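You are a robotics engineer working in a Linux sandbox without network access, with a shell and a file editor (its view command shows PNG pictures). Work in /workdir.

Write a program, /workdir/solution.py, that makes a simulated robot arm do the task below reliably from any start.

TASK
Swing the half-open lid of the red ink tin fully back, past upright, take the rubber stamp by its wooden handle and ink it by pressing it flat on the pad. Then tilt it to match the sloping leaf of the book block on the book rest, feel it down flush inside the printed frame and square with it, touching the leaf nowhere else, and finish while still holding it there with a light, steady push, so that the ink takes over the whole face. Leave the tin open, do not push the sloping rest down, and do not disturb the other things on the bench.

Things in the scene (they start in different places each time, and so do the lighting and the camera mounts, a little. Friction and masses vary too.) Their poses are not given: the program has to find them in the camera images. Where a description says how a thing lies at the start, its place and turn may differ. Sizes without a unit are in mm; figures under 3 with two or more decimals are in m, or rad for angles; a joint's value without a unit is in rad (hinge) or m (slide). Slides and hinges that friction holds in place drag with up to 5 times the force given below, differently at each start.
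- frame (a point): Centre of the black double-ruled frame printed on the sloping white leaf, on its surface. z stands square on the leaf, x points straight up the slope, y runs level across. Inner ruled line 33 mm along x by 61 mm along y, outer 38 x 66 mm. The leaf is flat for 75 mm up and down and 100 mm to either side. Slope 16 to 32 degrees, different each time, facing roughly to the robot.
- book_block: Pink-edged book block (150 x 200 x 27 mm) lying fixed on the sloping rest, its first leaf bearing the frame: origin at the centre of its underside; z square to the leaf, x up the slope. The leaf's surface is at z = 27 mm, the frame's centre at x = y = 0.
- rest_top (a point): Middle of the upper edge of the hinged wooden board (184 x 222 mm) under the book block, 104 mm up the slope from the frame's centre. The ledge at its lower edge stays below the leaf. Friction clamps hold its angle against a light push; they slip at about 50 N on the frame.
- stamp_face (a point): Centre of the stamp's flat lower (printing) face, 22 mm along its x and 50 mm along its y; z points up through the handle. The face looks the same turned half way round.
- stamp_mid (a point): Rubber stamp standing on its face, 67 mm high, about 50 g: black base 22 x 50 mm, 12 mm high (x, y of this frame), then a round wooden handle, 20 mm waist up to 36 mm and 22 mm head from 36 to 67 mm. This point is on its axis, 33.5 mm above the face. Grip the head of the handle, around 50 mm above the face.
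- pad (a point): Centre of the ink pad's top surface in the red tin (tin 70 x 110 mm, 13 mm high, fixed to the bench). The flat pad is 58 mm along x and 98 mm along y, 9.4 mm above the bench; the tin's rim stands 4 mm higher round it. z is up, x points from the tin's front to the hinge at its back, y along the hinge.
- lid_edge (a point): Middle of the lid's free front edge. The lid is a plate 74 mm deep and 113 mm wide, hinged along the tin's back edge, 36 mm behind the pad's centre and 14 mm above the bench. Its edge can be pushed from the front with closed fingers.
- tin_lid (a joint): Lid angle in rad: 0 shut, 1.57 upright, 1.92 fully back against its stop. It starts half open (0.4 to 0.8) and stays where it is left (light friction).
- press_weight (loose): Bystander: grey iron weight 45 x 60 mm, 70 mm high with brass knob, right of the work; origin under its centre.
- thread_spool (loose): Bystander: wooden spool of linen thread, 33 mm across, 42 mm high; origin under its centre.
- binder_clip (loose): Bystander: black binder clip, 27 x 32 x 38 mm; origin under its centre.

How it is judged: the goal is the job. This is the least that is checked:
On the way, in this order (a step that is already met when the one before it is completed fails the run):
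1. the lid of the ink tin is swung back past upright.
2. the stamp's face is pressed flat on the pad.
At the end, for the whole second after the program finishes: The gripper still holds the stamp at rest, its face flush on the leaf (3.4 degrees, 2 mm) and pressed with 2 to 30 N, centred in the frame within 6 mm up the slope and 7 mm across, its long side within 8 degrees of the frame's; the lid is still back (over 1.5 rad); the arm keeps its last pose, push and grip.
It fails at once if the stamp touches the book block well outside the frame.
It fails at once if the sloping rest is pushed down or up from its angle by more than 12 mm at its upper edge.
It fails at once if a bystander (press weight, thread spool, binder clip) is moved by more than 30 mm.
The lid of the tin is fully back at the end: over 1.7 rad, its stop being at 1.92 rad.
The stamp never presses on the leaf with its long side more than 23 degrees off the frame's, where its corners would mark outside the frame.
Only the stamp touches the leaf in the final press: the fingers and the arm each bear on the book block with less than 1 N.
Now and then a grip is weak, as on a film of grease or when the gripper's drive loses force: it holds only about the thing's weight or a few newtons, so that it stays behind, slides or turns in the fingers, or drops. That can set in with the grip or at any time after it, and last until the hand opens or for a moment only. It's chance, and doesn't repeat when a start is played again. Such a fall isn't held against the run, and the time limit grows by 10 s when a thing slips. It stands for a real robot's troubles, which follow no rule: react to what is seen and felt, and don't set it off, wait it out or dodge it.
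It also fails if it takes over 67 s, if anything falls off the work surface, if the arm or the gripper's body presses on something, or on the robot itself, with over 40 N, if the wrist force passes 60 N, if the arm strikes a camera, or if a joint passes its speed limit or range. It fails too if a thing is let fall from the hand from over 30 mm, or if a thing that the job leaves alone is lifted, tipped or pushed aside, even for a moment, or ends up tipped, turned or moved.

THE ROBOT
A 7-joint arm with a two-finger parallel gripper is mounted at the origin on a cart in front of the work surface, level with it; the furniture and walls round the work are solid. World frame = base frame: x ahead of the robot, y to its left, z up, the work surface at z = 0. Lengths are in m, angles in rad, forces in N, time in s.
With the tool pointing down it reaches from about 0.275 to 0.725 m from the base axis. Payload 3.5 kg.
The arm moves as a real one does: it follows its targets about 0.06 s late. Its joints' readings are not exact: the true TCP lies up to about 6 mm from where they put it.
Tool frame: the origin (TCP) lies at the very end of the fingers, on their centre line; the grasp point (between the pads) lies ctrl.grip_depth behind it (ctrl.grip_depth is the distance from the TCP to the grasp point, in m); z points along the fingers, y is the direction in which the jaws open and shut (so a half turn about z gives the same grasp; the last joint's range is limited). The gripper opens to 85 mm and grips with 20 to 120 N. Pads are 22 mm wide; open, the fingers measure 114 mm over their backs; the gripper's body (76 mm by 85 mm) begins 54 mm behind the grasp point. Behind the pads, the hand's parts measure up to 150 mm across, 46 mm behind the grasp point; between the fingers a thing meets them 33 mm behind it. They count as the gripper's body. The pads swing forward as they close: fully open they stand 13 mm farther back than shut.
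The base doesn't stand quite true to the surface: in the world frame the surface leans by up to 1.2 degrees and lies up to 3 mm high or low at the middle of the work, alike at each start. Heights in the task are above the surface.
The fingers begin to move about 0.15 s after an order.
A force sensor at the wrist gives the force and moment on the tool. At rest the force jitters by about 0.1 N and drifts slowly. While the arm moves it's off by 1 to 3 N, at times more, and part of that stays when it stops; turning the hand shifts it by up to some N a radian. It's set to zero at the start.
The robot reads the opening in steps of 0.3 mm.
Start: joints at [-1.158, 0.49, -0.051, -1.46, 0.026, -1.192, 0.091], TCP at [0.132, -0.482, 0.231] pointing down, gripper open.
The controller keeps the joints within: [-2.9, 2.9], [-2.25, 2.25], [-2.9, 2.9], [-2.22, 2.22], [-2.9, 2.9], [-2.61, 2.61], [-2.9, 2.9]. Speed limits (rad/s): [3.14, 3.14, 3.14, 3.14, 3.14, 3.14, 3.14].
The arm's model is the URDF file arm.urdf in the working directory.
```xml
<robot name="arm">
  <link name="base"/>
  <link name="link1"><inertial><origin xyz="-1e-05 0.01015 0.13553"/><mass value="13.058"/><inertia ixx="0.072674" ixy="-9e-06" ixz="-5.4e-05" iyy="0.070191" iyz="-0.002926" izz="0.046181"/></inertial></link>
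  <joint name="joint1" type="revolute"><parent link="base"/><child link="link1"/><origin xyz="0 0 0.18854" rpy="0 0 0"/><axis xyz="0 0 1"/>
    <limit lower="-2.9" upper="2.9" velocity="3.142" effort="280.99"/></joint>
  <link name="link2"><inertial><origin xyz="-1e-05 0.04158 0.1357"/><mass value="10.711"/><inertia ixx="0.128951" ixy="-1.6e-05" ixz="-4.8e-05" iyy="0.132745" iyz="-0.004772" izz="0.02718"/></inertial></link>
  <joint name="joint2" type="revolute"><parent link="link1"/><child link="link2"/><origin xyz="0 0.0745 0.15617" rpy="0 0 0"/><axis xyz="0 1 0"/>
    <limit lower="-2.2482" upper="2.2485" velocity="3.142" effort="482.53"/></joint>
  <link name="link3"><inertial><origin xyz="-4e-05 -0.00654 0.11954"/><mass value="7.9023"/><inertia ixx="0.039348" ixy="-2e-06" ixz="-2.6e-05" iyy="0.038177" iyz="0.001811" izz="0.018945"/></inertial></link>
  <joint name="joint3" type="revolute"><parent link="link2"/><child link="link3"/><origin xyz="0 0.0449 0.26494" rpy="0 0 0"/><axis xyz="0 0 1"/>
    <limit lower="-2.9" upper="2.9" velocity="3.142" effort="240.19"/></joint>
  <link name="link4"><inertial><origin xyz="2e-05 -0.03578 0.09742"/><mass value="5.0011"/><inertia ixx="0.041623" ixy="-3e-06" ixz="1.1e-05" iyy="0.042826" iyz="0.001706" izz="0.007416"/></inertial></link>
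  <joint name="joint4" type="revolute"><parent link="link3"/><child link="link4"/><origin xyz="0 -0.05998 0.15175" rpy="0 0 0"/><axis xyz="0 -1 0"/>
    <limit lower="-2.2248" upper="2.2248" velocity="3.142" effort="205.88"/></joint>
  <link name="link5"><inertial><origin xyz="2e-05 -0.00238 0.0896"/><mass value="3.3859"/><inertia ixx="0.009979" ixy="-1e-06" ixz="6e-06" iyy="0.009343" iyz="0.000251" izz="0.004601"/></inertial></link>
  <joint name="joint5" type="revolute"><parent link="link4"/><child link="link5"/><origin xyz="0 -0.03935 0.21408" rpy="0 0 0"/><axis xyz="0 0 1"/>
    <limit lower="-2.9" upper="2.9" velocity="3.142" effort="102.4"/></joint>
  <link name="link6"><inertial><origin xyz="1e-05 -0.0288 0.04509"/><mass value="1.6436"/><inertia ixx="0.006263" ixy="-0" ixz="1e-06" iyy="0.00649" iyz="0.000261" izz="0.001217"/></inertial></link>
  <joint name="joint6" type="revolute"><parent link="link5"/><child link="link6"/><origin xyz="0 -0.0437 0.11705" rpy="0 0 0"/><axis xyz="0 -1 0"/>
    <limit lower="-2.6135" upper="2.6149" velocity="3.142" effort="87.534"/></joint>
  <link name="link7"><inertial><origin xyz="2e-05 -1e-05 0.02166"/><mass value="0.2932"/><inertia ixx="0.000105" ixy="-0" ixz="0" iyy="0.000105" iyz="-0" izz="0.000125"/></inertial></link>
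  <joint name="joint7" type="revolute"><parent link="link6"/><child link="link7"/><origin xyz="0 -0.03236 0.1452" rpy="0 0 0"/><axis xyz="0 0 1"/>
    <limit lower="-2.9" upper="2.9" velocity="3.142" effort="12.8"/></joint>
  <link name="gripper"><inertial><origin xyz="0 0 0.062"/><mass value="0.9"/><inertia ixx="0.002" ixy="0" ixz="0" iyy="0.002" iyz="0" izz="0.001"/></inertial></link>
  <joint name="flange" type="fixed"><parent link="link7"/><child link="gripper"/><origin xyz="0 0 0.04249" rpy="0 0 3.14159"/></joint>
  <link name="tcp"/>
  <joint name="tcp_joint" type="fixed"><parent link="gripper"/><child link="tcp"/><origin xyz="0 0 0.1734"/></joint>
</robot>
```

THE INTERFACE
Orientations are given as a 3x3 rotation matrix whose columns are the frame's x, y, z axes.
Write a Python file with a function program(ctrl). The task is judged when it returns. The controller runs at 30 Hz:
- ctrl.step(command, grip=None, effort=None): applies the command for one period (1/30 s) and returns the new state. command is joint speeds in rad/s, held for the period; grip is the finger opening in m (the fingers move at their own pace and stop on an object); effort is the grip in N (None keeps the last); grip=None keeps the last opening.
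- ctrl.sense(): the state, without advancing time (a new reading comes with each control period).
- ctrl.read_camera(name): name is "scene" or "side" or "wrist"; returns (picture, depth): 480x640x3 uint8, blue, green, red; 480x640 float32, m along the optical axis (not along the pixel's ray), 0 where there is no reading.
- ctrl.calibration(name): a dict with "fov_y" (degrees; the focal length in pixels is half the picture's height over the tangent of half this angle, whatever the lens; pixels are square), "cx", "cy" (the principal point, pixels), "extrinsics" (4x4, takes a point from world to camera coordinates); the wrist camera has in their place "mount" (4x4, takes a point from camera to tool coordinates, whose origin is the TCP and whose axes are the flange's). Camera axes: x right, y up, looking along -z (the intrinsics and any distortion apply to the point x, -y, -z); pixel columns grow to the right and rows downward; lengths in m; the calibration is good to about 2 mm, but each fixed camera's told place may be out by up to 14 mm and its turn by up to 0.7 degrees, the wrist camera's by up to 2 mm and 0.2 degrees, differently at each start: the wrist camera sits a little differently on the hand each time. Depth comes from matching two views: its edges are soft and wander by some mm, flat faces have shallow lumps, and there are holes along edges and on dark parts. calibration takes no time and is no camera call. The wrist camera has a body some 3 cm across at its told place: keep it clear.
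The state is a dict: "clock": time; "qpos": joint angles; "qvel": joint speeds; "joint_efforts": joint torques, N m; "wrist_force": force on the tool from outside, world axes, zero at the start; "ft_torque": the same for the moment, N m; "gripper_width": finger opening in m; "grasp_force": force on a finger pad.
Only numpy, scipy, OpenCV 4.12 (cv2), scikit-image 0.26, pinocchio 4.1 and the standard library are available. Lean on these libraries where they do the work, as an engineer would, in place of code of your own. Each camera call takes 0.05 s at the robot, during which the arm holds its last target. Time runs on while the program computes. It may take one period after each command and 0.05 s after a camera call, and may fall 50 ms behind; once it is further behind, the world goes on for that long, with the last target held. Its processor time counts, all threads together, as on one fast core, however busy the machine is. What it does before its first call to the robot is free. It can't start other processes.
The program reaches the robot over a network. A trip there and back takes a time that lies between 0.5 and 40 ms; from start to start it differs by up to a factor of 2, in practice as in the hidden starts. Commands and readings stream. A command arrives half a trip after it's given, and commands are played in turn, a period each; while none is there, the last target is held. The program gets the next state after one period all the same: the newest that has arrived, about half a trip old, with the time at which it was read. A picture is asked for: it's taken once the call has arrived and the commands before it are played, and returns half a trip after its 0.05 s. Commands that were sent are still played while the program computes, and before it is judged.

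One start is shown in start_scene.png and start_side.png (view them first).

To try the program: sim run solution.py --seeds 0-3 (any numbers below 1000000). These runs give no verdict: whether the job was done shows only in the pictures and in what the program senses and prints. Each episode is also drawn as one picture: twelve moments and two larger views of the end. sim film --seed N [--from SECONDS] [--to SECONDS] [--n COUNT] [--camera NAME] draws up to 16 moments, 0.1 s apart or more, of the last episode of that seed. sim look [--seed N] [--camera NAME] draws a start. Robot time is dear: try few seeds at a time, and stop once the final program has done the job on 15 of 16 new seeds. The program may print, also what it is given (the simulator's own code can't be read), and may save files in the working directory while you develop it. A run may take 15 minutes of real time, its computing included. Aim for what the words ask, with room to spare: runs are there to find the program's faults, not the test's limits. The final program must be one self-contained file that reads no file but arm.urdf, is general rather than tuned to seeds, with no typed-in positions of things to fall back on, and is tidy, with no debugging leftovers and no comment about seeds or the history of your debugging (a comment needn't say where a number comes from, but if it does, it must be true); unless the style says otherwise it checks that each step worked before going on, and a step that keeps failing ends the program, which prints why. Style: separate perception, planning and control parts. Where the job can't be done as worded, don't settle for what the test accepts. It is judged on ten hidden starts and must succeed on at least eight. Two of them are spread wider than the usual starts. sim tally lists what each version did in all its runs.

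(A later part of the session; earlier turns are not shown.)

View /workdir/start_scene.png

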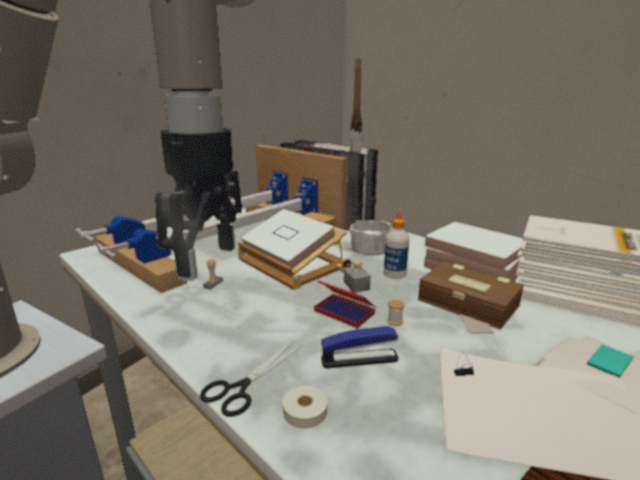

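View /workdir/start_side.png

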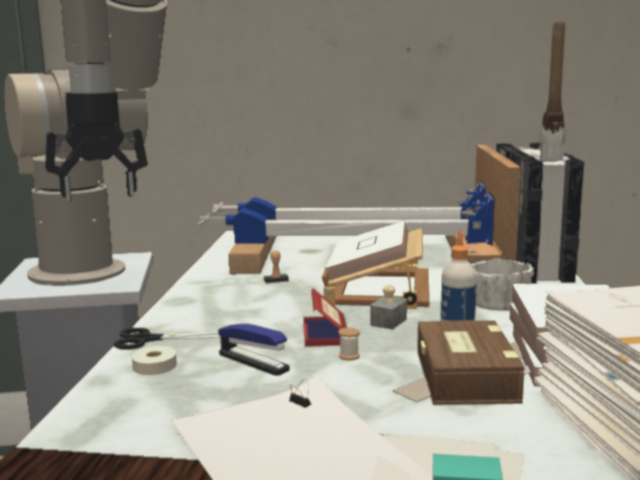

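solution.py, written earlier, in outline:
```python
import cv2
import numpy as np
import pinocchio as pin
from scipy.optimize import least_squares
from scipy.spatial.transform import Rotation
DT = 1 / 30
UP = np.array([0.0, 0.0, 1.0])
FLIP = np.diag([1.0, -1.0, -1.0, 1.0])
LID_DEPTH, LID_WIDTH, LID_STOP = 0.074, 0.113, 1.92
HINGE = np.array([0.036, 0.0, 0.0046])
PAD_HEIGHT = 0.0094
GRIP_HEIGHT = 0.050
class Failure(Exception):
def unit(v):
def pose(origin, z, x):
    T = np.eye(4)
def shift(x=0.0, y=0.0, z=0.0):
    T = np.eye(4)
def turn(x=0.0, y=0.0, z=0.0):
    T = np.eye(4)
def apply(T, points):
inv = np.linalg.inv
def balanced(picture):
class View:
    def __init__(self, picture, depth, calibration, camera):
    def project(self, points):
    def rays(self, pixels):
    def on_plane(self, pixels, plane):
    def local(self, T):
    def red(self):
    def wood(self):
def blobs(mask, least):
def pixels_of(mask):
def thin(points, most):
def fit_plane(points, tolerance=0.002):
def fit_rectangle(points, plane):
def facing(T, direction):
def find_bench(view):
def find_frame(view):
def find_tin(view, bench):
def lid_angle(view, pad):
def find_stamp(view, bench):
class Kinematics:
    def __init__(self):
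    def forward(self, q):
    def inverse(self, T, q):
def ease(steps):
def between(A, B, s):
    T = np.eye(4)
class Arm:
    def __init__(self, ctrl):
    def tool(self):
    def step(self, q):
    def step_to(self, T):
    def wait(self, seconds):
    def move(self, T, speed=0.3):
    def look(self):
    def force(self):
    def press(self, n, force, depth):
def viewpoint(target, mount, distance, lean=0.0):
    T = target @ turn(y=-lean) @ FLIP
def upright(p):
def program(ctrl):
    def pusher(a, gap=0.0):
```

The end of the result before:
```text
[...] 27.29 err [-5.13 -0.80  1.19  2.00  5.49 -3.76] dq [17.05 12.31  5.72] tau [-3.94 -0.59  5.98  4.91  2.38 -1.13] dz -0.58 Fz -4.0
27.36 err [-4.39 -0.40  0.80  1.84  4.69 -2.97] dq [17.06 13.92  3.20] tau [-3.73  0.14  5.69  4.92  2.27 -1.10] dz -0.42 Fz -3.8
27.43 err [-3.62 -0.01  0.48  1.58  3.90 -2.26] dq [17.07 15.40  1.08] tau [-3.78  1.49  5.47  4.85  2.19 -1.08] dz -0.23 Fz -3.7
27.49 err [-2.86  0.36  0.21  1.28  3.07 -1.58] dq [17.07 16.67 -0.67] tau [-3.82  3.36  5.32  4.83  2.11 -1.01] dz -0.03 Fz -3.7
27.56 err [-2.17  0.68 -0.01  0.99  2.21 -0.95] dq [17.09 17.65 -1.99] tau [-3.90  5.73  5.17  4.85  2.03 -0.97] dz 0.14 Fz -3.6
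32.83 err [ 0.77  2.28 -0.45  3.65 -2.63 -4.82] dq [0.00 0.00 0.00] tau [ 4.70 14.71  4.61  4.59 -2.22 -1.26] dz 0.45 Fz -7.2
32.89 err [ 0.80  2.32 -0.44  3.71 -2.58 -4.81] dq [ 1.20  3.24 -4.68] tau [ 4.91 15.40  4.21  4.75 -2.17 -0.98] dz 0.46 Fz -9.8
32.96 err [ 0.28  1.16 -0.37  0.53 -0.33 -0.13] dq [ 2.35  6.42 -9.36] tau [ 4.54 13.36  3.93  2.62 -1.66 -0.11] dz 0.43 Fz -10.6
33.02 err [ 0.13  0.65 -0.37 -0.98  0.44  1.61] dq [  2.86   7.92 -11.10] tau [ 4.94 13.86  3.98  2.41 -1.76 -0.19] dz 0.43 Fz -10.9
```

```bash
cd /workdir; cat > dev/p.py <<'E'
import sys;sys.path.insert(0,'.')
from solution import *
import pickle
np.set_printoptions(precision=2,suppress=True,linewidth=200)
log,pics=pickle.load(open('data/r_6085584.pkl','rb'));K=Kinematics()
V=[View(*p[1],p[2],K.forward(p[3]['qpos'])@p[2]['mount']) for p in pics]
b=find_bench(V[5]);s=find_stamp(V[5],b)
o=np.zeros((800,900,3),np.uint8)
for k,c in((4,(255,80,80)),(7,(0,255,0)),(6,(0,0,255))):
    v=V[k];sk=find_stamp(v,find_bench(v)) if k!=4 else s
    print((inv(s)@sk)[:3,3]*1e3)
    L=v.local(sk);m=cv2.erode(v.wood().astype(np.uint8),np.ones((3,3)))>0;m&=v.valid&(np.hypot(L[...,0],L[...,1])<.02)
    p=L[m]*1e3;r=np.hypot(p[:,0],p[:,1])
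    for a,z in zip(r,p[:,2]): o[int(750-z*10),int(20+a*10+(k==7)*200+(k==6)*400)]=c
    print(k,[(z,round(float(np.median(r[abs(p[:,2]-z)<1])),1)) for z in range(12,69,3) if (abs(p[:,2]-z)<1).sum()>5])
for z in range(0,71,10): cv2.line(o,(0,750-z*10),(900,750-z*10),(80,80,80))
R=[]
for k in (9,11,13):
    v=V[k];T=K.forward(pics[k][3]['qpos']);L=v.local(T);z=cv2.applyColorMap(np.clip((L[...,2]+.04)/.08*255,0,255).astype(np.uint8),cv2.COLORMAP_JET);z[~v.valid]=0
    R.append(np.hstack([cv2.resize(x[240:460,210:430],(400,400),interpolation=cv2.INTER_NEAREST) for x in (z,balanced(v.picture))]))
    print(balanced(v.picture)[[288,300,270,380,340],[300,262,320,320,365]],v.picture[[288,300,270,380],[300,262,320,320]])
cv2.imwrite('pics/m.png',np.hstack([cv2.resize(o,(900,1200)),np.vstack(R)]))
E
python3 dev/p.py
```

View /workdir/pics/m.png

```text
base size [0.03 0.05]
[-0.  0.  0.]
4 [(12, 9.0), (15, 8.0), (18, 7.8), (21, 7.2), (24, 7.1), (27, 6.5), (30, 6.0), (33, 5.3), (36, 5.5), (39, 6.0), (42, 6.7), (45, 7.4), (48, 8.8), (51, 9.1), (54, 9.2), (57, 9.4), (60, 9.0), (63, 7.6), (66, 4.5)]
Traceback (most recent call last):
  File "/workdir/dev/p.py", line 10, in <module>
    v=V[k];sk=find_stamp(v,find_bench(v)) if k!=4 else s
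              ~~~~~~~~~~^^^^^^^^^^^^^^^^^
  File "/workdir/solution.py", line 209, in find_stamp
    raise Failure("the stamp is not in view")
solution.Failure: the stamp is not in view
```

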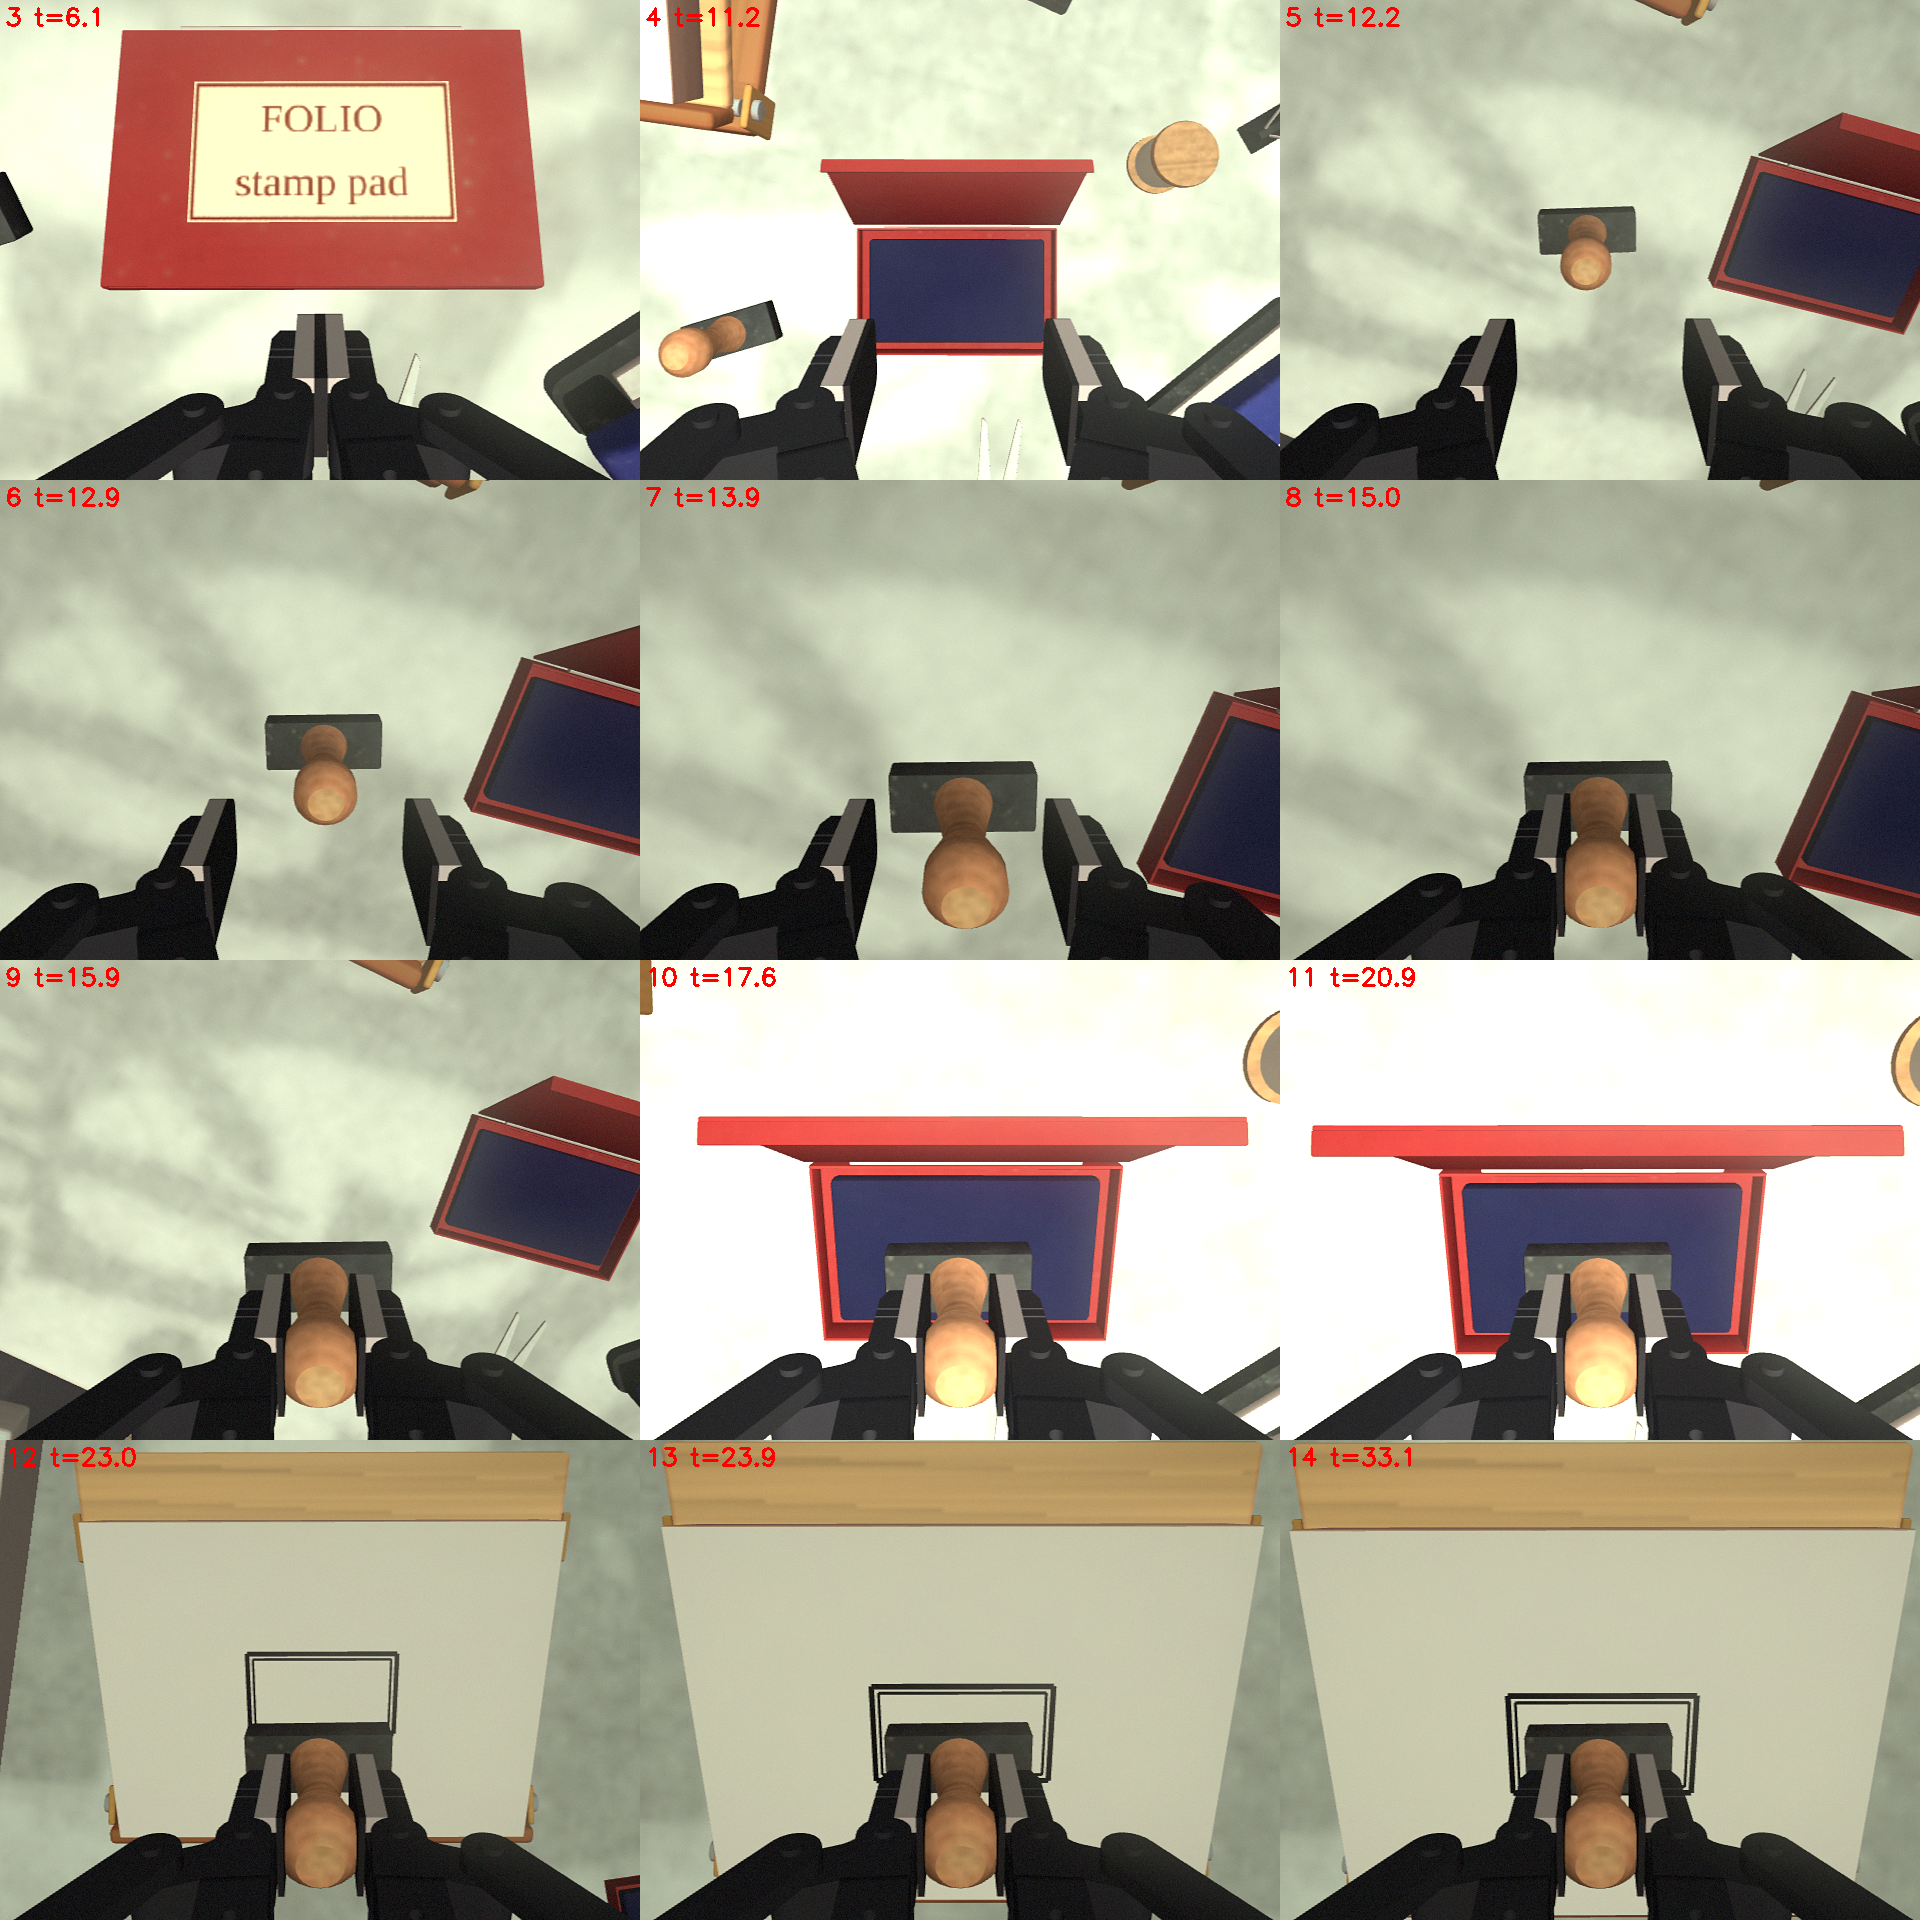

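```bash
cd /workdir; sed -i 's/sk=find_stamp(v,find_bench(v)) if k!=4 else s/sk=s/' dev/p.py; python3 dev/p.py
```

View /workdir/pics/m.png

```text
base size [0.03 0.05]
[-0.  0.  0.]
4 [(12, 9.0), (15, 8.0), (18, 7.8), (21, 7.2), (24, 7.1), (27, 6.5), (30, 6.0), (33, 5.3), (36, 5.5), (39, 6.0), (42, 6.7), (45, 7.4), (48, 8.8), (51, 9.1), (54, 9.2), (57, 9.4), (60, 9.0), (63, 7.6), (66, 4.5)]
[-0.  0.  0.]
7 [(12, 7.8), (15, 8.1), (18, 7.7), (21, 7.0), (24, 6.4), (27, 5.8), (30, 5.4), (33, 5.2), (36, 4.8), (39, 5.1), (42, 6.0), (45, 7.0), (48, 7.9), (51, 8.7), (54, 9.4), (57, 9.4), (60, 9.4), (63, 8.3), (66, 5.6)]
[-0.  0.  0.]
6 [(15, 8.2), (18, 7.7), (21, 7.2), (24, 6.6), (27, 6.1), (30, 5.8), (33, 5.4), (36, 4.9), (39, 5.3), (42, 6.1), (45, 7.0), (48, 8.0), (51, 8.6), (54, 9.1), (57, 9.5), (60, 9.3), (63, 8.4), (66, 5.7)]
[[ 27  25  29]
 [ 43  44  42]
 [144 145 143]
 [ 65  84 123]
 [ 59  56  62]] [[ 25  27  30]
 [ 40  47  43]
 [133 154 147]
 [ 60  89 127]]
[[ 24  23  25]
 [ 46  46  47]
 [ 49  28  27]
 [ 68  89 131]
 [ 68  65  71]] [[ 33  35  38]
 [ 63  71  71]
 [ 66  43  41]
 [ 93 138 198]]
[[ 25  23  25]
 [ 33  32  31]
 [128 129 128]
 [ 60  81 115]
 [ 68  66  72]] [[ 22  24  26]
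 [ 29  33  32]
 [114 133 132]
 [ 53  84 119]]
```

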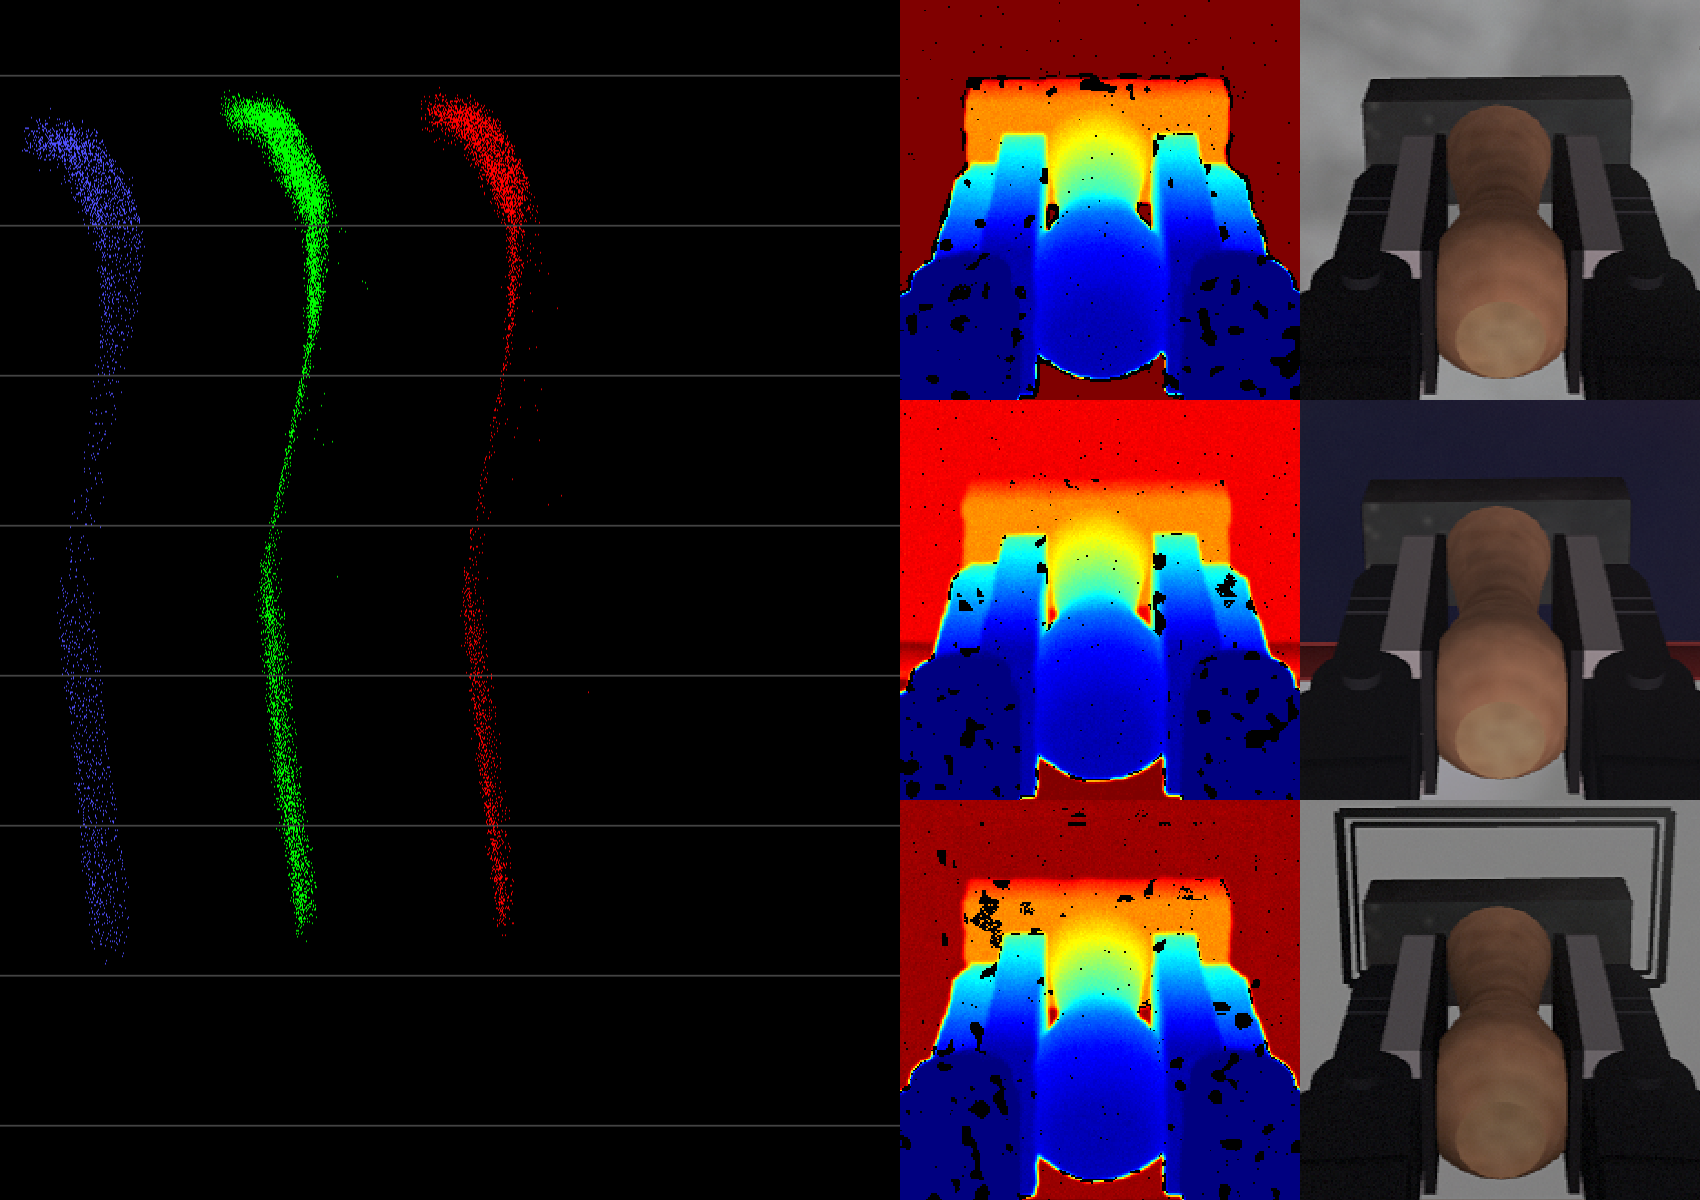

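```bash
cd /workdir; cp solution.py dev/sol1.py; cat > dev/fit.py <<'E'
import sys;sys.path.insert(0,'dev')
from sol1 import *
import pickle,time
np.set_printoptions(precision=2,suppress=True,linewidth=200)
HZ=np.array([12,20,28,35,40,46,52,57,62,65,67])/1e3
HR=np.array([10,8.7,7.3,6.5,7,8.8,10.4,11,10.4,8.8,6.3])/1e3
def outside(g): return np.linalg.norm(np.maximum(g,0),axis=-1)+np.minimum(g.max(axis=-1),0)
def base_d(p): return outside(np.abs(p-[0,0,.006])-[.011,.025,.006])
def handle_d(p,R=HR):
    z=p[...,2];side=(np.hypot(p[...,0],p[...,1])-np.interp(z,HZ,R))/np.hypot(1,np.interp(z,HZ,np.gradient(R,HZ)))
    return outside(np.stack([side,np.abs(z-.0395)-.0275],-1))
def mv(T,x): return T@shift(*x[:3])@shift(z=.03)@turn(*x[3:6]*30)@shift(z=-.03)
def data(v,T):
    L=v.local(T);out=[]
    dark=(v.value<80)&~v.wood()&~v.red()
    for m,d in ((v.wood(),handle_d),(dark,base_d)):
        near=np.zeros_like(m);box=v.valid&(np.abs(L-[0,0,.03]).max(-1)<.05);near[box]=d(L[box])<.005
        m=(m&near).astype(np.uint8);m=cv2.morphologyEx(m,cv2.MORPH_OPEN,np.ones((3,3)));inner=cv2.erode(m,np.ones((5,5)))>0
        rim=np.vstack([c[:,0] for c in cv2.findContours(m,cv2.RETR_EXTERNAL,cv2.CHAIN_APPROX_NONE)[0]])
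        rays=v.rays(thin(rim,120));eye=v.camera[:3,3];t=np.median(v.depth[inner])+np.arange(-.045,.045,.001)
        P=eye+rays[:,None]*t[None,:,None];k=d(apply(inv(T),P)).argmin(1)
        P=eye+rays[:,None]*(t[k][:,None]+np.arange(-.003,.0031,.0006))[...,None]
        out.append((thin(v.points[inner],250),P))
    return out
def res(T,D,w,R=HR):
    Ti=inv(T);r=[]
    for (p,P),d in zip(D,(lambda p:handle_d(p,R),base_d)):
        r+=[d(apply(Ti,p)),w*np.maximum(d(apply(Ti,P)).min(1)+.00015,0)]
    return np.concatenate(r)*1e3
def fit(v,T,w):
    for _ in range(2):
        D=data(v,T);s=least_squares(lambda x:res(mv(T,x/1e3),D,w),np.zeros(6),loss='soft_l1',f_scale=.7,ftol=1e-3,max_nfev=15);T=mv(T,s.x/1e3)
    return T,np.sqrt(np.mean(s.fun**2))
log,pics=pickle.load(open('data/r_6085584.pkl','rb'));K=Kinematics()
V=[View(*p[1],p[2],K.forward(p[3]['qpos'])@p[2]['mount']) for p in pics]
b=find_bench(V[5]);s=find_stamp(V[5],b);s=facing(s,s[:3,3]);hold=shift(z=.0313)@FLIP
for w in (0,2):
  print(w);Ts={}
  for k in (0,2,4,5,6,7,8,9,10,11,12,13,14):
    g=s if k<8 else K.forward(pics[k][3]['qpos'])@inv(hold);t=time.process_time()
    try:T,c=fit(V[k],g,w)
    except Exception as e: print(k,e);continue
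    Ts[k]=T;E=inv(g)@T;print(k,E[:3,3]*1e3,np.degrees(pin.log3(E[:3,:3])),round(c,2),round(time.process_time()-t,3))
ks=[4,5,6,7,9,13];D={k:data(V[k],Ts[k]) for k in ks}
s=least_squares(lambda x:np.concatenate([res(mv(Ts[k],x[11+6*i:17+6*i]/1e3),D[k],2,HR+x[:11]/1e3) for i,k in enumerate(ks)]),np.zeros(11+6*len(ks)),loss='soft_l1',f_scale=.7,max_nfev=20)
print(HR*1e3+s.x[:11])
E
python3 dev/fit.py
```

```text
base size [0.03 0.05]
0
0 [-0.5  -1.46 -0.81] [-0.64 -1.12 -6.41] 0.76 0.095
2 [-2.56  0.4  -0.27] [-0.63  0.3  -1.14] 0.58 0.108
4 [-1.53  0.87 -1.34] [-0.97 -0.04  4.19] 0.53 0.123
5 [-2.29  0.28 -0.33] [ 0.11 -0.43  0.92] 0.53 0.113
6 [-1.66  0.08  0.39] [-0.25 -0.52  0.43] 0.53 0.113
7 [-1.85  0.22  0.51] [ 0.08 -0.43  0.12] 0.52 0.126
8 [-2.65  1.94  0.09] [ 0.14 -0.83  0.44] 0.5 0.119
9 [-2.95  1.9   0.06] [-0.02 -0.52  0.61] 0.5 0.114
10 [-3.11  1.86 -0.02] [ 0.   -0.22  0.6 ] 0.49 0.126
11 [-0.85  1.23 -0.37] [-0.27 -2.73 -4.81] 1.15 0.13
12 [-3.32  1.82 -0.01] [ 0.14 -0.18  0.36] 0.5 0.107
13 [-3.27  1.57 -0.04] [-0.15 -0.22  0.08] 0.49 0.125
14 [-3.58  2.05  0.09] [0.18 0.13 0.46] 0.48 0.127
2
0 [ 0.17 -3.41 -0.85] [-1.2  -1.84  0.09] 0.89 0.097
2 [-2.36 -0.05 -0.4 ] [-0.88  0.27  0.62] 0.63 0.117
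4 [-1.86  0.06 -1.49] [-1.39 -0.09 -0.36] 0.64 0.112
5 [-2.18  0.05 -0.33] [ 0.06 -0.34  0.84] 0.56 0.112
6 [-1.59 -0.01  0.35] [-0.21 -0.38  0.45] 0.56 0.122
7 [-1.72  0.26  0.47] [ 0.04 -0.37  0.12] 0.55 0.136
8 [-2.55  1.81  0.06] [ 0.14 -0.81  0.36] 0.52 0.132
9 [-2.89  1.74  0.02] [-0.   -0.45  0.61] 0.52 0.112
10 [-3.06  1.8  -0.07] [ 0.05 -0.14  0.66] 0.53 0.128
11 [9.48 1.33 0.24] [ -0.4  -12.41   0.08] 2.61 0.141
12 [-3.28  1.7  -0.05] [ 0.07 -0.07  0.38] 0.53 0.111
13 [-3.23  1.6  -0.06] [-0.07 -0.14  0.07] 0.52 0.128
14 [7.84 1.87 0.58] [  0.29 -11.25  -0.93] 2.09 0.157
[11.26  8.28  7.4   6.32  7.33  9.36 11.03 11.41 10.04  7.09  3.94]
```

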